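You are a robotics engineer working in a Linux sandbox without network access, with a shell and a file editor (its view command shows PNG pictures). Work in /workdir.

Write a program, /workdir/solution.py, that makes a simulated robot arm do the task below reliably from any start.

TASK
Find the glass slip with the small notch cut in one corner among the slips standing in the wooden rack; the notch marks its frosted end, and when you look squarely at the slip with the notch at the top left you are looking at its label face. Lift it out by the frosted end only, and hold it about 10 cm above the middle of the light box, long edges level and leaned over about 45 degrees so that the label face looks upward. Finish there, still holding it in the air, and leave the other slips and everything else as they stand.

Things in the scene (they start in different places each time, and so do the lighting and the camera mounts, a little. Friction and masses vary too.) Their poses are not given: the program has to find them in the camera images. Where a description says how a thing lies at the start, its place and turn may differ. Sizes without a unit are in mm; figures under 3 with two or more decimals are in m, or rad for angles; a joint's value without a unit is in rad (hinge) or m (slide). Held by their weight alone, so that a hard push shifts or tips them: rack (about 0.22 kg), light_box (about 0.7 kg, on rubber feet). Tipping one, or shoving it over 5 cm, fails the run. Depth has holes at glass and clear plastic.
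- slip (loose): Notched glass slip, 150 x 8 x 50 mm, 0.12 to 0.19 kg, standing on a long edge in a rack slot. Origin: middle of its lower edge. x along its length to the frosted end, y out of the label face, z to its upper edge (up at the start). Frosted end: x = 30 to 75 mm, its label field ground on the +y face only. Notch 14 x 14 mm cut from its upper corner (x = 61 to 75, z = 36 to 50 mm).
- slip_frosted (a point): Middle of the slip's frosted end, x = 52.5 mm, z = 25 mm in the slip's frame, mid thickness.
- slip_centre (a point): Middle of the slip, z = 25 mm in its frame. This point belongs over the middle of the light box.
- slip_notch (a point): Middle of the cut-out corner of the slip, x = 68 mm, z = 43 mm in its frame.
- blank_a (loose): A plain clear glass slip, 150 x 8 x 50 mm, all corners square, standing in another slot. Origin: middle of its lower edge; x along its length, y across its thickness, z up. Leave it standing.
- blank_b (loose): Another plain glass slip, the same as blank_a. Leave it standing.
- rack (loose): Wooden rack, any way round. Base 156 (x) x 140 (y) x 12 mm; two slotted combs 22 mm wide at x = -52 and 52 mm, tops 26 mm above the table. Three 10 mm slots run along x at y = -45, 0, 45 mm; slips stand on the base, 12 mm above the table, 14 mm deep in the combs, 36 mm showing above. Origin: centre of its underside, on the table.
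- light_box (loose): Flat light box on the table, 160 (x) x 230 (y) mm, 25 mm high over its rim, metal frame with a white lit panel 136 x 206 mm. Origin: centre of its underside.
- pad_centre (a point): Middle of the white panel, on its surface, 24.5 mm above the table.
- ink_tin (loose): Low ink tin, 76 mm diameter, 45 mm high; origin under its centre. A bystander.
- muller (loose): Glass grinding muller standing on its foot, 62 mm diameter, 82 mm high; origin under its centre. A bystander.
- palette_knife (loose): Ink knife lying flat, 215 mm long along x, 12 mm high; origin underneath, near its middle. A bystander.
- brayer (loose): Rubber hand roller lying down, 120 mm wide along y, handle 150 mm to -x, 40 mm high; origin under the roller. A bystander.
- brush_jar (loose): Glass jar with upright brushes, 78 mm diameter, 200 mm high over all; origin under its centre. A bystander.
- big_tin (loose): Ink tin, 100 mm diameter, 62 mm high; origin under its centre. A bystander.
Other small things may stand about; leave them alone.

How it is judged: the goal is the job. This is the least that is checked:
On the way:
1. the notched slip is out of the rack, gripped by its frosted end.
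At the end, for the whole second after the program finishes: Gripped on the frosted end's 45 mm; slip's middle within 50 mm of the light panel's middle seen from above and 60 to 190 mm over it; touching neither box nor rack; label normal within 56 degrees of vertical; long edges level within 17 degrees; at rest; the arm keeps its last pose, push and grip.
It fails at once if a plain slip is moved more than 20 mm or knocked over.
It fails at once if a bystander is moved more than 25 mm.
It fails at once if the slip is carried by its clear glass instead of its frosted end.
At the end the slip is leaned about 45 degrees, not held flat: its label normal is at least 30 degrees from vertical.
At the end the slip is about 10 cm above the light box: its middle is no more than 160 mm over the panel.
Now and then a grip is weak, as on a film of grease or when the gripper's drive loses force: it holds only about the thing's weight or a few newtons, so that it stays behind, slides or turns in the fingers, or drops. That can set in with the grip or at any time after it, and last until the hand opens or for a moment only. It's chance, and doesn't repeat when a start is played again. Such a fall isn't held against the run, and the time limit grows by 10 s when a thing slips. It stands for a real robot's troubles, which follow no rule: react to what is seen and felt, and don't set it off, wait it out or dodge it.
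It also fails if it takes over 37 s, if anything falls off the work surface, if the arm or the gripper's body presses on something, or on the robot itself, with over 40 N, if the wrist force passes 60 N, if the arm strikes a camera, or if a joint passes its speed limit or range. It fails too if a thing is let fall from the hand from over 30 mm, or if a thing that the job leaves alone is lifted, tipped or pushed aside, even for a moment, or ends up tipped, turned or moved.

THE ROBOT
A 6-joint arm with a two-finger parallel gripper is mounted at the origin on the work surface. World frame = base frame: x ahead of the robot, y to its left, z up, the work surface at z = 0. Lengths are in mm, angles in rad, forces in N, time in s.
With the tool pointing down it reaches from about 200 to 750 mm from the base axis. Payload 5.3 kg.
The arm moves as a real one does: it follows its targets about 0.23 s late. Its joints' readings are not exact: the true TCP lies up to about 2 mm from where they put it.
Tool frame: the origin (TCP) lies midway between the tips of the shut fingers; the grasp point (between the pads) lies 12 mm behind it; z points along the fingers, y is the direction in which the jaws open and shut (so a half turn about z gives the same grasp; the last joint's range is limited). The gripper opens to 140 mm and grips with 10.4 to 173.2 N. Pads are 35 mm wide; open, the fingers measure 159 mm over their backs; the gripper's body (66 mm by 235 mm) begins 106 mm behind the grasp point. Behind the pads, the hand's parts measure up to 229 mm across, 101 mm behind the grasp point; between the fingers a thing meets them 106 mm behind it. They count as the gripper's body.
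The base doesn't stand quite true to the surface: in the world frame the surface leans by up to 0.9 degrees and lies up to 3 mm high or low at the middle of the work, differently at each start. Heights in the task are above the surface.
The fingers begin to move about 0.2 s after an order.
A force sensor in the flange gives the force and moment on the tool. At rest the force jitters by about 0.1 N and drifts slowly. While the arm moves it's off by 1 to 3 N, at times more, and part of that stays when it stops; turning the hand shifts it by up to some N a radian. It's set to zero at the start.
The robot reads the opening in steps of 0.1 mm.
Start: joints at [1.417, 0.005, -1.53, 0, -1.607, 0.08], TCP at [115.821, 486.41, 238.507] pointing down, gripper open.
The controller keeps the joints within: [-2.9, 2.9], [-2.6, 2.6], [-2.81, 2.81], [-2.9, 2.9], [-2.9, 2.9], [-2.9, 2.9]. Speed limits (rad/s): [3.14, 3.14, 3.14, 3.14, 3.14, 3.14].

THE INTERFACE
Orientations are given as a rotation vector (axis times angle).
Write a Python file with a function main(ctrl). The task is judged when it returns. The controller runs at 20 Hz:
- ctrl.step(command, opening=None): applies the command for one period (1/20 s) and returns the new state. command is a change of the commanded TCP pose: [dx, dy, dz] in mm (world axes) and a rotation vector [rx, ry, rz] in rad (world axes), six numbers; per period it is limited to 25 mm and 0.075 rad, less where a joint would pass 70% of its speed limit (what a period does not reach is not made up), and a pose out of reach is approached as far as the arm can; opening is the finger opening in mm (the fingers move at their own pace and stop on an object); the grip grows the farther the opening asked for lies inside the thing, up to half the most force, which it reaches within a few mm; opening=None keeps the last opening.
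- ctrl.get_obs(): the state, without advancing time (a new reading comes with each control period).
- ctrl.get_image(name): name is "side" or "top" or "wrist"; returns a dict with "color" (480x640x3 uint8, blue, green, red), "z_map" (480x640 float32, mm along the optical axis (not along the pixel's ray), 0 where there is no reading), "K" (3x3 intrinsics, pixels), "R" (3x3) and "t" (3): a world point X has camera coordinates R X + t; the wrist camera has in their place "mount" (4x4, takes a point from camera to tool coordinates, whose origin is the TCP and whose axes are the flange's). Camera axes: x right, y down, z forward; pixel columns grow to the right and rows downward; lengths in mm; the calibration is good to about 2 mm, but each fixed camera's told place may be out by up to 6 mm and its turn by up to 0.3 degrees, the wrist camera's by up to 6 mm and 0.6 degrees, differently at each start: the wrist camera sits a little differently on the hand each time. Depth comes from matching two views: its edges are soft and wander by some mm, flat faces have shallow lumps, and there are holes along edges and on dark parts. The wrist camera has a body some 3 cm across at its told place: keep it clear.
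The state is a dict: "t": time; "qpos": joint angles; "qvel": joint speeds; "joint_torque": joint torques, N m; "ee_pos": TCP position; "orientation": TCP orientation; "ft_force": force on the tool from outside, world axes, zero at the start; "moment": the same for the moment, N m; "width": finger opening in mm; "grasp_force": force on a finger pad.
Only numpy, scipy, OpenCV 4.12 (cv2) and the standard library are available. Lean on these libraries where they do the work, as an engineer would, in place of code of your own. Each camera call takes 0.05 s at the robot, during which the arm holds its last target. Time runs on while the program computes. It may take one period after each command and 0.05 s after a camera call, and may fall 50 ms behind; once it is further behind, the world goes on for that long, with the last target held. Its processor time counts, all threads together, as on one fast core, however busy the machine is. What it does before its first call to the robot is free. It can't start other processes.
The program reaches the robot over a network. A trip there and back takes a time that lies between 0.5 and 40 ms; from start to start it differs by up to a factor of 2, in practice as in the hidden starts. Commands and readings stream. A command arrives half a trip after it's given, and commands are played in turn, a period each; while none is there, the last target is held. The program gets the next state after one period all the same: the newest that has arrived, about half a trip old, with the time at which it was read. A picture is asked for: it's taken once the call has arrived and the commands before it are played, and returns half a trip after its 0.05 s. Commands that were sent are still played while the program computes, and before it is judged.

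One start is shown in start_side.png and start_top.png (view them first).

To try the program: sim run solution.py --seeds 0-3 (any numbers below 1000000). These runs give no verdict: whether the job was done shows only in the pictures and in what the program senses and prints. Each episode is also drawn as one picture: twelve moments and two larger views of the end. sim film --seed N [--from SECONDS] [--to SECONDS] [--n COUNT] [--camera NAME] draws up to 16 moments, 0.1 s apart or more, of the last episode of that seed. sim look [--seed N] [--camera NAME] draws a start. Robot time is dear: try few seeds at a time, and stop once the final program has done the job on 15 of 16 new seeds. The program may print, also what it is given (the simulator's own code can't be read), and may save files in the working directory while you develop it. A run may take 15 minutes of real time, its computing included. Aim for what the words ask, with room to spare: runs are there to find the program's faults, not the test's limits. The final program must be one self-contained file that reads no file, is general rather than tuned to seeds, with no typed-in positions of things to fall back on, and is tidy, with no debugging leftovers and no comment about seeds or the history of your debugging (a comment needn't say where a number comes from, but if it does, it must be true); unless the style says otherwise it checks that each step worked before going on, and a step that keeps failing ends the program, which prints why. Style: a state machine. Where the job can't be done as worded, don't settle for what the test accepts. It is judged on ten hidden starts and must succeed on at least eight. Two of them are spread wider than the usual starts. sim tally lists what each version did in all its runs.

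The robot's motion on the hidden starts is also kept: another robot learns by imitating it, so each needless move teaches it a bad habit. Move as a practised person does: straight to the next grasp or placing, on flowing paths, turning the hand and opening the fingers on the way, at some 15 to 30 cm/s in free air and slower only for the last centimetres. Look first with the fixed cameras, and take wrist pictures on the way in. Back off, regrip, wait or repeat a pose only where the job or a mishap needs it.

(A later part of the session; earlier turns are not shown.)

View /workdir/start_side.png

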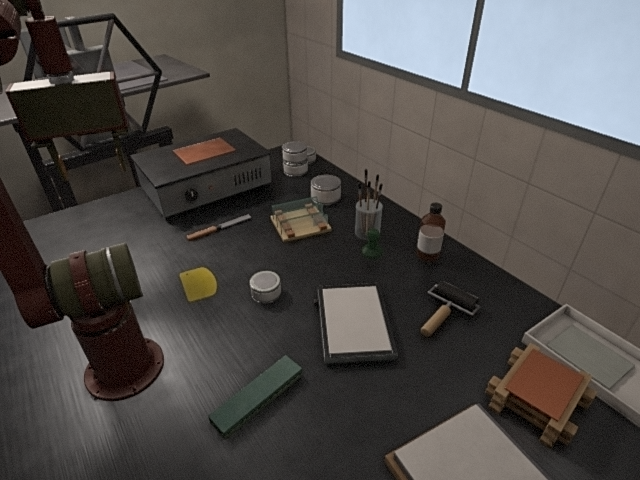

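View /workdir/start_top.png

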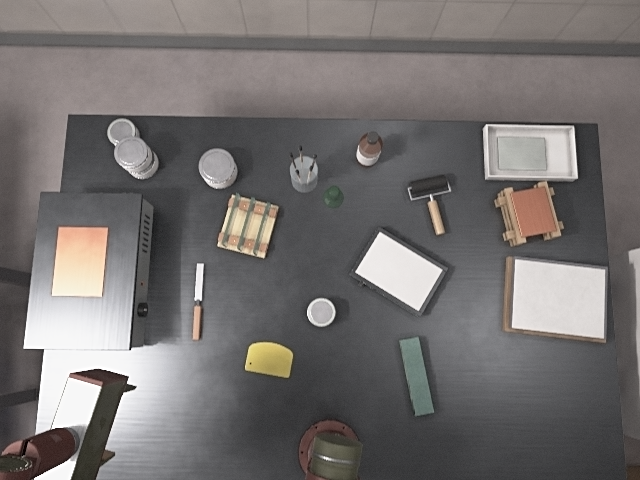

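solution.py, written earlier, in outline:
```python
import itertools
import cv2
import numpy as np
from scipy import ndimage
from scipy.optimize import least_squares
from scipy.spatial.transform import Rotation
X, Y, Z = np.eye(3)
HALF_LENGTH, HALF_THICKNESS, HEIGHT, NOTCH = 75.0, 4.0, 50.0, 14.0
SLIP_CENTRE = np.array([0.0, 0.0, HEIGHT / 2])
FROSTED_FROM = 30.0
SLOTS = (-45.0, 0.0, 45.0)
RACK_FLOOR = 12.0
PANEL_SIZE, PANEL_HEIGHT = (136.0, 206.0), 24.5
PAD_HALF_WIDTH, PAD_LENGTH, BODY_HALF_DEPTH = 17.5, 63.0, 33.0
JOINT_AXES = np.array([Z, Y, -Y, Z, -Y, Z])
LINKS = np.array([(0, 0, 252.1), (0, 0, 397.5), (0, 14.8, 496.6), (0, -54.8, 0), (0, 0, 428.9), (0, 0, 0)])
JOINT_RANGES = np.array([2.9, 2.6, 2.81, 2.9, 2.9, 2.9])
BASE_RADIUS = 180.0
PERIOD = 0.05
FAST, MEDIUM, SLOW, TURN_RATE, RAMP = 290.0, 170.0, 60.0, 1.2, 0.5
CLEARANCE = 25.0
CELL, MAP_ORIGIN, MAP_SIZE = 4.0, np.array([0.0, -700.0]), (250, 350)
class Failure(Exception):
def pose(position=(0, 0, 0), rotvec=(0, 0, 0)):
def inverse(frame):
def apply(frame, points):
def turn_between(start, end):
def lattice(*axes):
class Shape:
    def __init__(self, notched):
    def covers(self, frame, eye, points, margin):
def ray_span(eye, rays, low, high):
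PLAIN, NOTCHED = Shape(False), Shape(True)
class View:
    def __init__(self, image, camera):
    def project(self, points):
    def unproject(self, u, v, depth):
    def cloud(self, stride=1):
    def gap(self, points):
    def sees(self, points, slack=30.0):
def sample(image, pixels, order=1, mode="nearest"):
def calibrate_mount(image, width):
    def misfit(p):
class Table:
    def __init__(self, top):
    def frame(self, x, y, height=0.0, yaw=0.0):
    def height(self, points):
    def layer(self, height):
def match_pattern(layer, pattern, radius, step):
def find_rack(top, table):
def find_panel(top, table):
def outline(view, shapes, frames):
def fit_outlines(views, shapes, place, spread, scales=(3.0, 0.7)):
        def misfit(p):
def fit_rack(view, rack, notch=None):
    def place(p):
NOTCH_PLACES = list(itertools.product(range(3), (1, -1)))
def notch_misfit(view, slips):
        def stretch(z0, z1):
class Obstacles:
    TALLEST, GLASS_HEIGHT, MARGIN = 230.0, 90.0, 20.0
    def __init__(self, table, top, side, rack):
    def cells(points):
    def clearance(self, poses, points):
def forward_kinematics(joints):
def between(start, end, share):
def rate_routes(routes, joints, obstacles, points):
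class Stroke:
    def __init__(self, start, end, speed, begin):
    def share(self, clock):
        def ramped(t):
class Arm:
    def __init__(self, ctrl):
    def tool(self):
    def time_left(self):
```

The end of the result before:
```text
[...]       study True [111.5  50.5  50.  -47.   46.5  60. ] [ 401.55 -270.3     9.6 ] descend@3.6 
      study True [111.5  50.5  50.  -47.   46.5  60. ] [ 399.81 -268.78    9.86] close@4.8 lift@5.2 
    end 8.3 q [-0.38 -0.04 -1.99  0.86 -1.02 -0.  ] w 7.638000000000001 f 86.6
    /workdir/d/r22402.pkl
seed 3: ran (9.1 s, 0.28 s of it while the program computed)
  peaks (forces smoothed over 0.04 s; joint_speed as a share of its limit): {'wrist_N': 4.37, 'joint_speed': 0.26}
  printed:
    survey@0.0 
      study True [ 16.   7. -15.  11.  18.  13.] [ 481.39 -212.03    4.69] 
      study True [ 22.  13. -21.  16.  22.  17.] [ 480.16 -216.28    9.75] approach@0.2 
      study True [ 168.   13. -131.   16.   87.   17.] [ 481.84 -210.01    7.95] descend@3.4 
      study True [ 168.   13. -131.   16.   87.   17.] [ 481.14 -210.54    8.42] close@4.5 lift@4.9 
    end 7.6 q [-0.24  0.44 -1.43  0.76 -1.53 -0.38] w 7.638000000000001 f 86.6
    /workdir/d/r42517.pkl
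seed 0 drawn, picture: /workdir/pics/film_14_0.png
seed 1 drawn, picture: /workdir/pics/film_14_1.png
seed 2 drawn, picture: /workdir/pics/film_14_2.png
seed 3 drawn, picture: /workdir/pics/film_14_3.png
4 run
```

View /workdir/pics/film_14_2.png

View /workdir/pics/film_14_1.png

```bash
cd /workdir; cat > lg.py <<'E'
from solution import *
import pickle,sys
np.set_printoptions(precision=1,suppress=True,linewidth=190,floatmode='fixed')
L,I,J=pickle.load(open(f'd/r{sys.argv[1]}.pkl','rb'))
a,b=map(float,sys.argv[2:4]);st=int(sys.argv[4]) if len(sys.argv)>4 else 1
for o in [o for o in L if a<=o['t']<=b][::st]:
    T=pose(o['ee_pos'],o['orientation'])
    print('%.2f'%o['t'],o['st'][:5],apply(inverse(J['slip']),o['ee_pos']),'v%3d'%(np.linalg.norm(o['cmd'][:3])*20),'F',o['ft_force']@T[:3,:3],'M',(o['moment']@T[:3,:3]*1000).astype(int),'w%.1f g%.1f'%(o['width'],o['grasp_force']))
E
python3 lg.py 22402 4.0 8.4; python3 lg.py 57046 4.5 6.2
cat > ends.py <<'E'
import pickle,sys,cv2,numpy as np
rows=[]
for f in sys.argv[1:]:
    L,I,J=pickle.load(open(f'd/r{f}.pkl','rb'));r=[]
    for im in I[-3:]:
        h=cv2.applyColorMap((im['z_map']/2%256).astype('u1'),cv2.COLORMAP_SUMMER);h[im['z_map']==0]=0
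        for c in(im['color'],h):
            if im['name']!='wrist':
                p=im['K']@(im['R']@L[-1]['ee_pos']+im['t']);c=cv2.getRectSubPix(c,(200,200),tuple(p[:2]/p[2]))
            else:c=c[:,80:560]
            r.append(cv2.resize(c,(320,320)))
    rows.append(np.hstack(r))
cv2.imwrite('m.png',np.vstack(rows))
E
python3 ends.py 33826 57046 22402 42517
```

View /workdir/m.png

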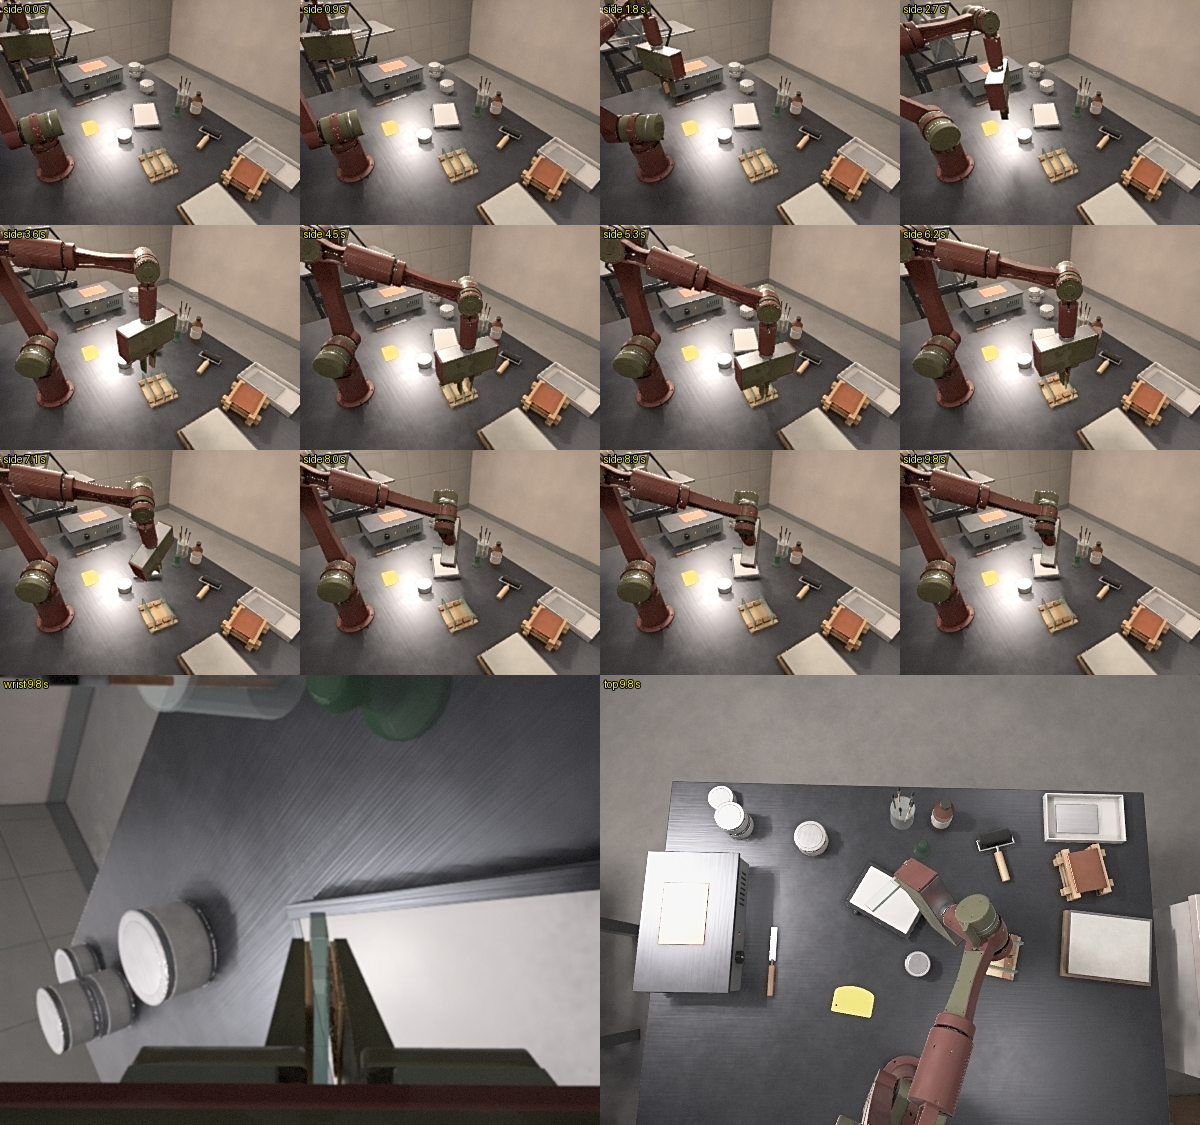

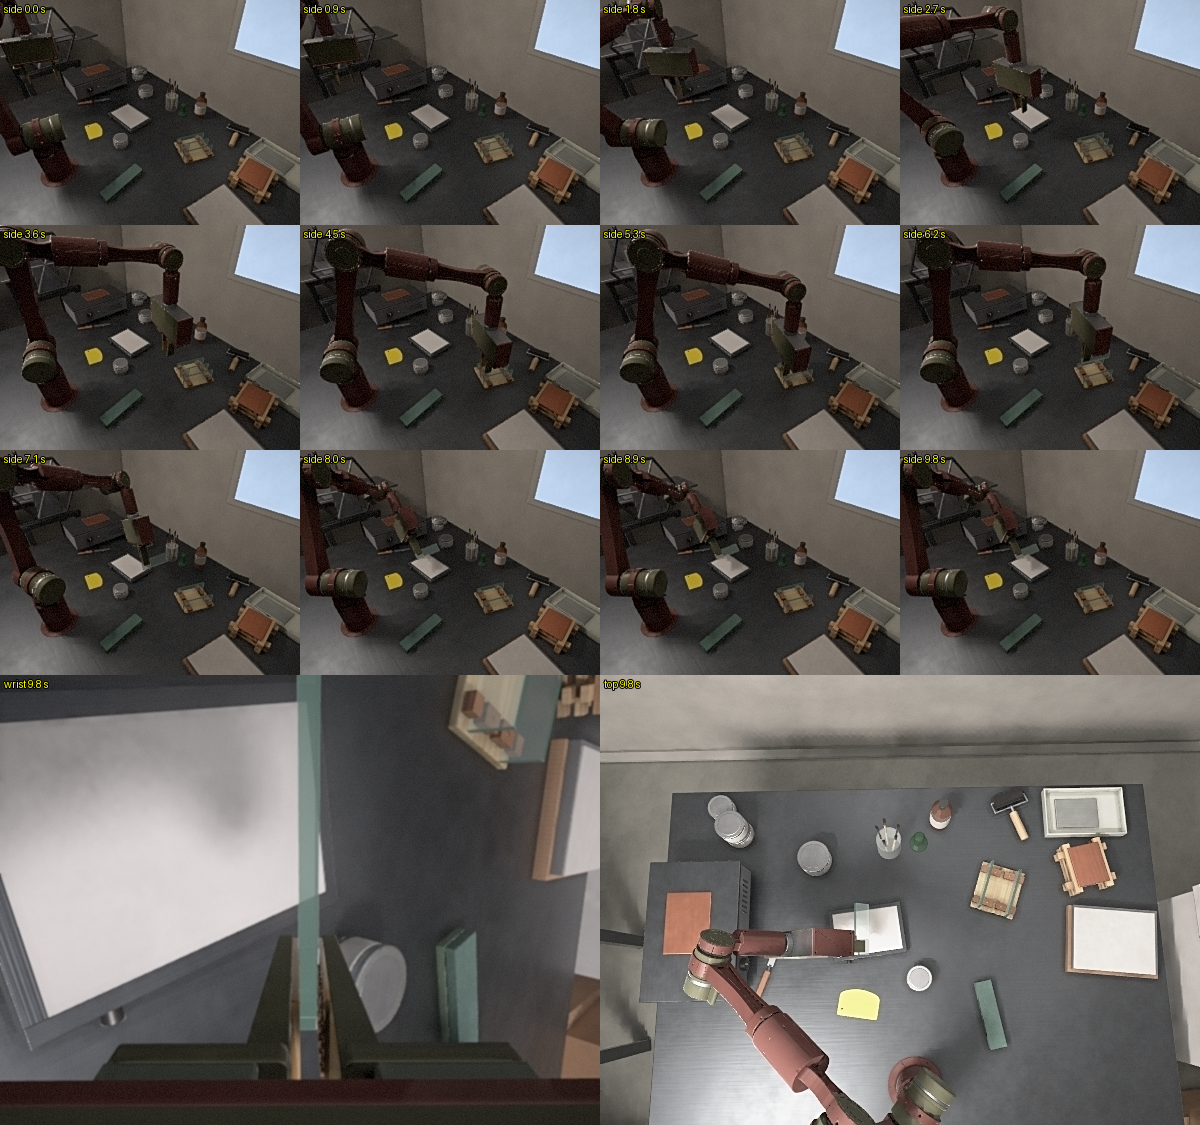

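```text
4.03 desce [ 41.8  -6.1 116.8] v156 F [0.9 2.8 0.1] M [ 58 190  30] w36.0 g0.0
4.08 desce [ 45.3  -3.8 111.8] v166 F [ 0.1  1.8 -0.5] M [ 54 147  23] w36.0 g0.0
4.12 desce [ 48.0  -1.2 106.8] v169 F [ 0.1  5.7 -0.4] M [-34  35   4] w36.0 g0.0
4.17 desce [ 50.6   2.0 101.9] v169 F [ 0.1  5.0 -2.5] M [140 103   4] w36.0 g0.0
4.22 desce [52.1  3.7 95.2] v168 F [-0.7  2.9 -1.7] M [108  98  20] w36.0 g0.0
4.28 desce [52.9  4.0 87.3] v161 F [-0.8  2.9 -1.4] M [26 55  3] w36.0 g0.0
4.33 desce [53.3  4.1 79.0] v146 F [-0.6  2.2  0.2] M [12 42  5] w36.0 g0.0
4.38 desce [53.5  4.2 70.8] v125 F [-0.2  4.6 -0.5] M [ 1 21  0] w36.0 g0.0
4.48 desce [53.8  4.1 54.2] v100 F [-1.0  4.6  0.2] M [52 29 13] w36.0 g0.0
4.53 desce [53.7  3.8 47.9] v 73 F [-0.3  5.2 -0.8] M [ -8  20 -18] w36.0 g0.0
4.58 desce [53.5  3.4 42.4] v 48 F [-0.9  4.1 -0.1] M [23 38  0] w36.0 g0.0
4.63 desce [53.4  3.1 37.5] v 28 F [-0.5  3.7 -0.7] M [18 28 -8] w36.0 g0.0
4.68 desce [53.2  2.6 33.1] v 11 F [ 0.3  3.9 -0.9] M [ 19  27 -11] w36.0 g0.0
4.73 desce [52.9  1.9 29.5] v  2 F [-1.0  2.5 -0.6] M [ 7 37 23] w36.0 g0.0
4.78 desce [52.7  1.4 26.7] v  0 F [-0.9  3.3  0.7] M [16 36 20] w36.0 g0.0
4.83 close [52.5  1.0 24.7] v  0 F [-1.3  3.2  0.1] M [-3 49 -6] w36.0 g0.0
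4.88 close [52.4  0.6 23.3] v  0 F [-0.4  2.8 -0.5] M [-11  19   4] w36.0 g0.0
4.93 close [52.3  0.5 22.4] v  0 F [-0.5  3.9 -0.0] M [ 18  40 -17] w36.0 g0.0
4.98 close [52.2  0.3 21.8] v  0 F [-0.4  3.6  0.6] M [15 33 -4] w36.0 g0.0
5.03 close [52.2  0.3 21.4] v  0 F [-1.0  4.1  0.6] M [24 45  0] w31.1 g0.0
5.08 close [52.2  0.2 21.1] v  0 F [-0.8  3.5  0.3] M [29 17  3] w19.7 g0.0
5.13 close [52.2  0.1 21.0] v  0 F [-0.5  4.4 -1.4] M [-490   14 -304] w7.8 g33.6
5.18 close [52.2  0.1 21.0] v  0 F [-0.5  2.9 -2.2] M [145  77  20] w7.6 g86.6
5.23 lift [52.2  0.1 21.0] v  1 F [-0.7  3.0 -2.4] M [155  16  28] w7.6 g86.6
5.28 lift [52.2  0.2 21.0] v  9 F [-0.5  3.1 -2.8] M [158  23  35] w7.6 g86.6
5.33 lift [52.1  0.1 21.0] v 25 F [-0.6  3.2 -2.4] M [113  21  26] w7.6 g86.6
5.38 lift [52.1  0.1 21.0] v 46 F [-0.5  3.3 -2.4] M [116  28  36] w7.6 g86.6
5.43 lift [52.2  0.1 21.0] v 71 F [-0.8  3.3 -2.7] M [112  32  36] w7.6 g86.6
5.48 lift [52.2  0.1 21.0] v 98 F [-1.1  3.4 -2.5] M [95 17 34] w7.6 g86.6
5.53 lift [52.2  0.2 21.0] v123 F [-0.7  3.3 -2.7] M [102  16  38] w7.6 g86.6
5.58 lift [51.8 -0.6 21.0] v144 F [-0.9  3.8  1.8] M [196 194  19] w7.6 g86.6
5.63 lift [50.9 -2.6 22.4] v160 F [-0.8  3.7  4.2] M [235 107  51] w7.6 g86.6
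5.68 lift [50.4 -3.4 26.5] v168 F [-0.2  3.0  4.3] M [131 113  34] w7.6 g86.6
5.73 lift [50.5 -3.2 32.6] v169 F [0.4 3.2 2.8] M [ -3 117  -4] w7.6 g86.6
5.78 lift [50.6 -2.5 40.0] v169 F [-1.3  4.1  1.6] M [ 38 123   0] w7.6 g86.6
5.83 lift [50.9 -1.6 48.2] v167 F [-1.4  3.5  2.2] M [ 71 107  -2] w7.6 g86.6
5.88 lift [51.1 -0.8 56.8] v158 F [0.8 2.7 1.8] M [ 67 123   2] w7.6 g86.6
5.99 lift [51.3  0.1 74.5] v147 F [-0.9  4.0  1.1] M [ 55 101  21] w7.6 g86.6
6.04 lift [51.2  0.3 81.3] v145 F [-1.2  4.7  1.0] M [ 35 181   7] w7.6 g86.6
6.09 lift [50.6  0.5 87.4] v159 F [0.1 4.6 1.7] M [ 18 175  10] w7.6 g86.6
6.14 lift [49.4  0.9 93.2] v188 F [0.1 4.0 2.0] M [ 27 180  10] w7.6 g86.6
6.19 lift [47.3  1.6 98.8] v222 F [1.1 4.6 1.2] M [-40 274  -9] w7.6 g86.6
6.24 lift [ 43.5   3.1 103.9] v254 F [1.9 4.4 1.6] M [-60 320   8] w7.6 g86.6
6.29 lift [ 38.1   6.1 108.9] v278 F [1.0 4.5 2.3] M [-237  253  -13] w7.6 g86.6
6.34 lift [ 30.9  10.3 114.3] v288 F [-0.3  3.5  0.0] M [ 99 382   4] w7.6 g86.6
6.39 lift [ 21.3  12.8 117.7] v289 F [-0.5  5.6  1.6] M [-265  215  -10] w7.6 g86.6
6.44 lift [ 10.5  15.9 119.4] v289 F [-0.7  4.2  0.1] M [-288  252  -13] w7.6 g86.6
6.49 lift [ -1.1  20.2 120.4] v289 F [0.2 3.4 0.3] M [-267  288  -29] w7.6 g86.6
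6.54 lift [-13.3  24.8 120.9] v289 F [0.2 2.1 1.0] M [-337  279   -3] w7.6 g86.6
6.59 lift [-26.0  29.5 121.0] v289 F [0.6 4.5 1.5] M [-380  292  -19] w7.6 g86.6
6.64 lift [-39.1  34.4 120.9] v289 F [0.0 6.2 2.1] M [-474  316   -1] w7.6 g86.6
6.69 lift [-52.4  39.3 120.7] v289 F [-0.5  4.6  3.0] M [-508  320  -23] w7.6 g86.6
6.74 lift [-65.8  44.3 120.5] v289 F [-0.8  2.2  1.8] M [-605  325  -21] w7.6 g86.6
6.79 lift [-79.4  49.3 120.1] v289 F [-1.9  3.0  1.8] M [-683  331  -22] w7.6 g86.6
6.84 lift [-92.9  54.3 119.8] v289 F [-0.8  2.4  0.8] M [-753  333  -14] w7.6 g86.6
6.89 lift [-106.5   59.4  119.4] v289 F [-0.6  3.8 -1.0] M [-824  343  -35] w7.6 g86.6
6.94 lift [-120.2   64.4  119.0] v289 F [-1.5  3.1  0.0] M [-889  329  -15] w7.6 g86.6
6.99 lift [-133.8   69.5  118.7] v290 F [0.3 4.4 0.3] M [-972  368  -23] w7.6 g86.6
7.04 lift [-147.5   74.5  118.3] v289 F [-2.8  4.1  1.3] M [-1036   339   -27] w7.6 g86.6
7.09 lift [-161.2   79.6  117.9] v289 F [-1.4  4.2 -0.1] M [-1126   340   -33] w7.6 g86.6
7.14 lift [-174.9   84.6  117.5] v290 F [-0.4  1.2  0.7] M [-1176   349   -18] w7.6 g86.6
7.19 lift [-188.5   89.7  117.4] v289 F [-1.1  4.2  1.6] M [-1301   325   -17] w7.6 g86.6
7.24 lift [-202.2   94.9  118.2] v289 F [-0.7  4.4  0.2] M [-1379   330   -34] w7.6 g86.6
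7.29 lift [-215.8  100.4  119.5] v289 F [-0.8  4.7 -1.8] M [-1350   292   -33] w7.6 g86.6
7.34 lift [-229.4  105.8  120.1] v282 F [-3.2  6.0 -0.8] M [-1429   279   -41] w7.6 g86.6
7.39 lift [-243.1  110.9  120.4] v261 F [-2.4  5.7  0.3] M [-1511   246   -30] w7.6 g86.6
7.44 lift [-256.7  116.0  120.4] v229 F [-0.8  5.2 -0.6] M [-1585   212   -28] w7.6 g86.6
7.49 lift [-270.0  120.9  120.2] v189 F [-1.5  3.5  0.6] M [-1629   174   -22] w7.6 g86.6
7.54 lift [-282.8  125.6  120.1] v144 F [-2.6  4.3  0.5] M [-1660   154   -41] w7.6 g86.6
7.59 lift [-294.6  129.8  119.9] v100 F [-0.6  2.1 -0.4] M [-1638   152   -38] w7.6 g86.6
7.64 lift [-305.1  133.3  119.4] v 60 F [-1.4  3.3  0.3] M [-1691   116   -31] w7.6 g86.6
7.69 lift [-314.2  136.0  118.6] v 28 F [-2.0  4.7  1.3] M [-1725    79   -39] w7.6 g86.6
7.74 lift [-321.6  138.1  117.8] v  7 F [-1.8  4.3  1.4] M [-1771    66   -40] w7.6 g86.6
7.79 lift [-327.3  139.6  117.1] v  0 F [-3.1  4.3  1.5] M [-1793    64   -38] w7.6 g86.6
7.84 lift [-331.5  140.6  116.5] v  0 F [-2.0  6.0 -0.1] M [-1859    26   -44] w7.6 g86.6
7.89 lift [-334.1  141.6  115.7] v  0 F [-1.9  4.5 -0.4] M [-1850    18   -35] w7.6 g86.6
7.94 lift [-335.7  142.6  114.7] v  0 F [-2.0  4.4 -0.4] M [-1888    58   -47] w7.6 g86.6
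7.99 lift [-336.7  143.2  113.7] v  0 F [-2.4  4.1 -0.3] M [-1916    61   -50] w7.6 g86.6
8.04 lift [-337.4  143.6  112.7] v  0 F [-2.4  3.7  0.4] M [-1927    49   -26] w7.6 g86.6
8.09 lift [-337.9  143.8  111.8] v  0 F [-2.7  3.2 -0.7] M [-1919    83   -28] w7.6 g86.6
8.14 lift [-338.2  144.0  111.1] v  0 F [-2.5  3.9 -0.4] M [-1940    66   -39] w7.6 g86.6
8.19 lift [-338.5  144.1  110.5] v  0 F [-1.9  4.1  0.1] M [-1927    74   -29] w7.6 g86.6
8.24 lift [-338.7  144.2  110.0] v  0 F [-2.7  4.4 -0.1] M [-1928    53   -26] w7.6 g86.6
8.29 lift [-338.8  144.3  109.7] v  0 F [-2.6  4.3 -0.1] M [-1933    62   -20] w7.6 g86.6
4.54 desce [51.0 -2.2 41.1] v 48 F [-7.6  0.3 -0.3] M [  0 -29  44] w36.0 g0.0
4.59 desce [51.1 -2.1 36.3] v 26 F [-8.1  1.2 -0.4] M [ 3 25 48] w36.0 g0.0
4.64 desce [51.3 -2.0 32.1] v 10 F [-7.1  0.8 -0.3] M [ 1 10 66] w36.0 g0.0
4.69 desce [51.4 -1.6 28.7] v  2 F [-7.4  1.0  1.0] M [ 7  2 73] w36.0 g0.0
4.74 desce [51.6 -1.0 26.2] v  0 F [-7.3  0.2  0.3] M [-13  -4  55] w36.0 g0.0
4.79 close [51.7 -0.7 24.3] v  0 F [-8.1  0.6 -0.4] M [-16   4  37] w36.0 g0.0
4.84 close [51.8 -0.5 23.0] v  0 F [-7.5  0.3 -0.5] M [-12  20  46] w36.0 g0.0
4.89 close [51.7 -0.5 22.2] v  0 F [-7.7  0.7 -0.6] M [-13   6  49] w36.0 g0.0
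4.94 close [51.8 -0.4 21.7] v  0 F [-7.6  0.8 -0.6] M [ 7  8 40] w36.0 g0.0
4.99 close [51.8 -0.3 21.4] v  0 F [-7.9  1.5 -0.5] M [-10  13  47] w31.1 g0.0
5.04 close [51.8 -0.3 21.1] v  0 F [-8.0  0.8 -0.8] M [-11   1  67] w19.7 g0.0
5.09 close [51.8 -0.3 21.0] v  0 F [-8.2  2.9 -0.8] M [-644  -21  362] w7.8 g32.9
5.14 close [51.8 -0.2 21.0] v  0 F [-7.7  0.3 -2.7] M [102  -7  18] w7.6 g86.6
5.19 lift [51.8 -0.2 21.0] v  1 F [-7.9  0.2 -2.7] M [121   0  22] w7.6 g86.6
5.24 lift [51.8 -0.2 20.9] v  9 F [-8.2  0.2 -2.5] M [130   0  13] w7.6 g86.6
5.29 lift [51.8 -0.2 21.0] v 25 F [-8.1  0.1 -2.5] M [125   3   6] w7.6 g86.6
5.34 lift [51.8 -0.2 21.0] v 46 F [-7.8  0.1 -2.5] M [127  24  13] w7.6 g86.6
5.39 lift [51.8 -0.2 21.0] v 71 F [-7.9  0.0 -2.4] M [116  -5  18] w7.6 g86.6
5.44 lift [51.8 -0.3 21.0] v 98 F [-7.7  0.1 -2.8] M [134  -1   4] w7.6 g86.6
5.49 lift [51.8 -0.3 21.0] v123 F [-7.6  0.1 -2.3] M [123  19  14] w7.6 g86.6
5.54 lift [52.3 -0.3 21.0] v144 F [-5.9  0.3  0.5] M [-26 333  34] w7.6 g86.6
5.59 lift [54.2 -0.4 22.2] v160 F [-8.8  0.2  3.3] M [  -1 -149   46] w7.6 g86.6
5.64 lift [55.5 -0.5 25.4] v168 F [-8.2  0.3  4.8] M [   3 -192   59] w7.6 g86.6
5.69 lift [55.6 -0.5 31.0] v169 F [-8.5  1.0  4.5] M [   1 -132   50] w7.6 g86.6
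5.74 lift [54.8 -0.4 38.5] v169 F [-8.7  0.2  3.1] M [  4 -75  51] w7.6 g86.6
5.79 lift [53.9 -0.3 46.9] v167 F [-8.1  0.3  3.2] M [-12 -45  45] w7.6 g86.6
5.84 lift [53.1 -0.3 55.8] v158 F [-7.8  0.6  1.9] M [ -9 -52  51] w7.6 g86.6
5.96 lift [52.1 -0.2 76.2] v147 F [-9.1  1.4  1.5] M [ -9 -84  60] w7.6 g86.6
6.01 lift [52.0  0.0 83.1] v144 F [-7.7  0.3  1.0] M [ 72 -14  63] w7.6 g86.6
6.06 lift [52.6  0.5 89.0] v158 F [-6.5  2.0  1.0] M [-134  -29   38] w7.6 g86.6
6.11 lift [53.9 -0.0 94.5] v187 F [-8.2  1.5  2.3] M [-181  -29   57] w7.6 g86.6
6.16 lift [ 55.3  -2.2 100.1] v222 F [-8.6  2.0  4.8] M [-174 -255   53] w7.6 g86.6
```

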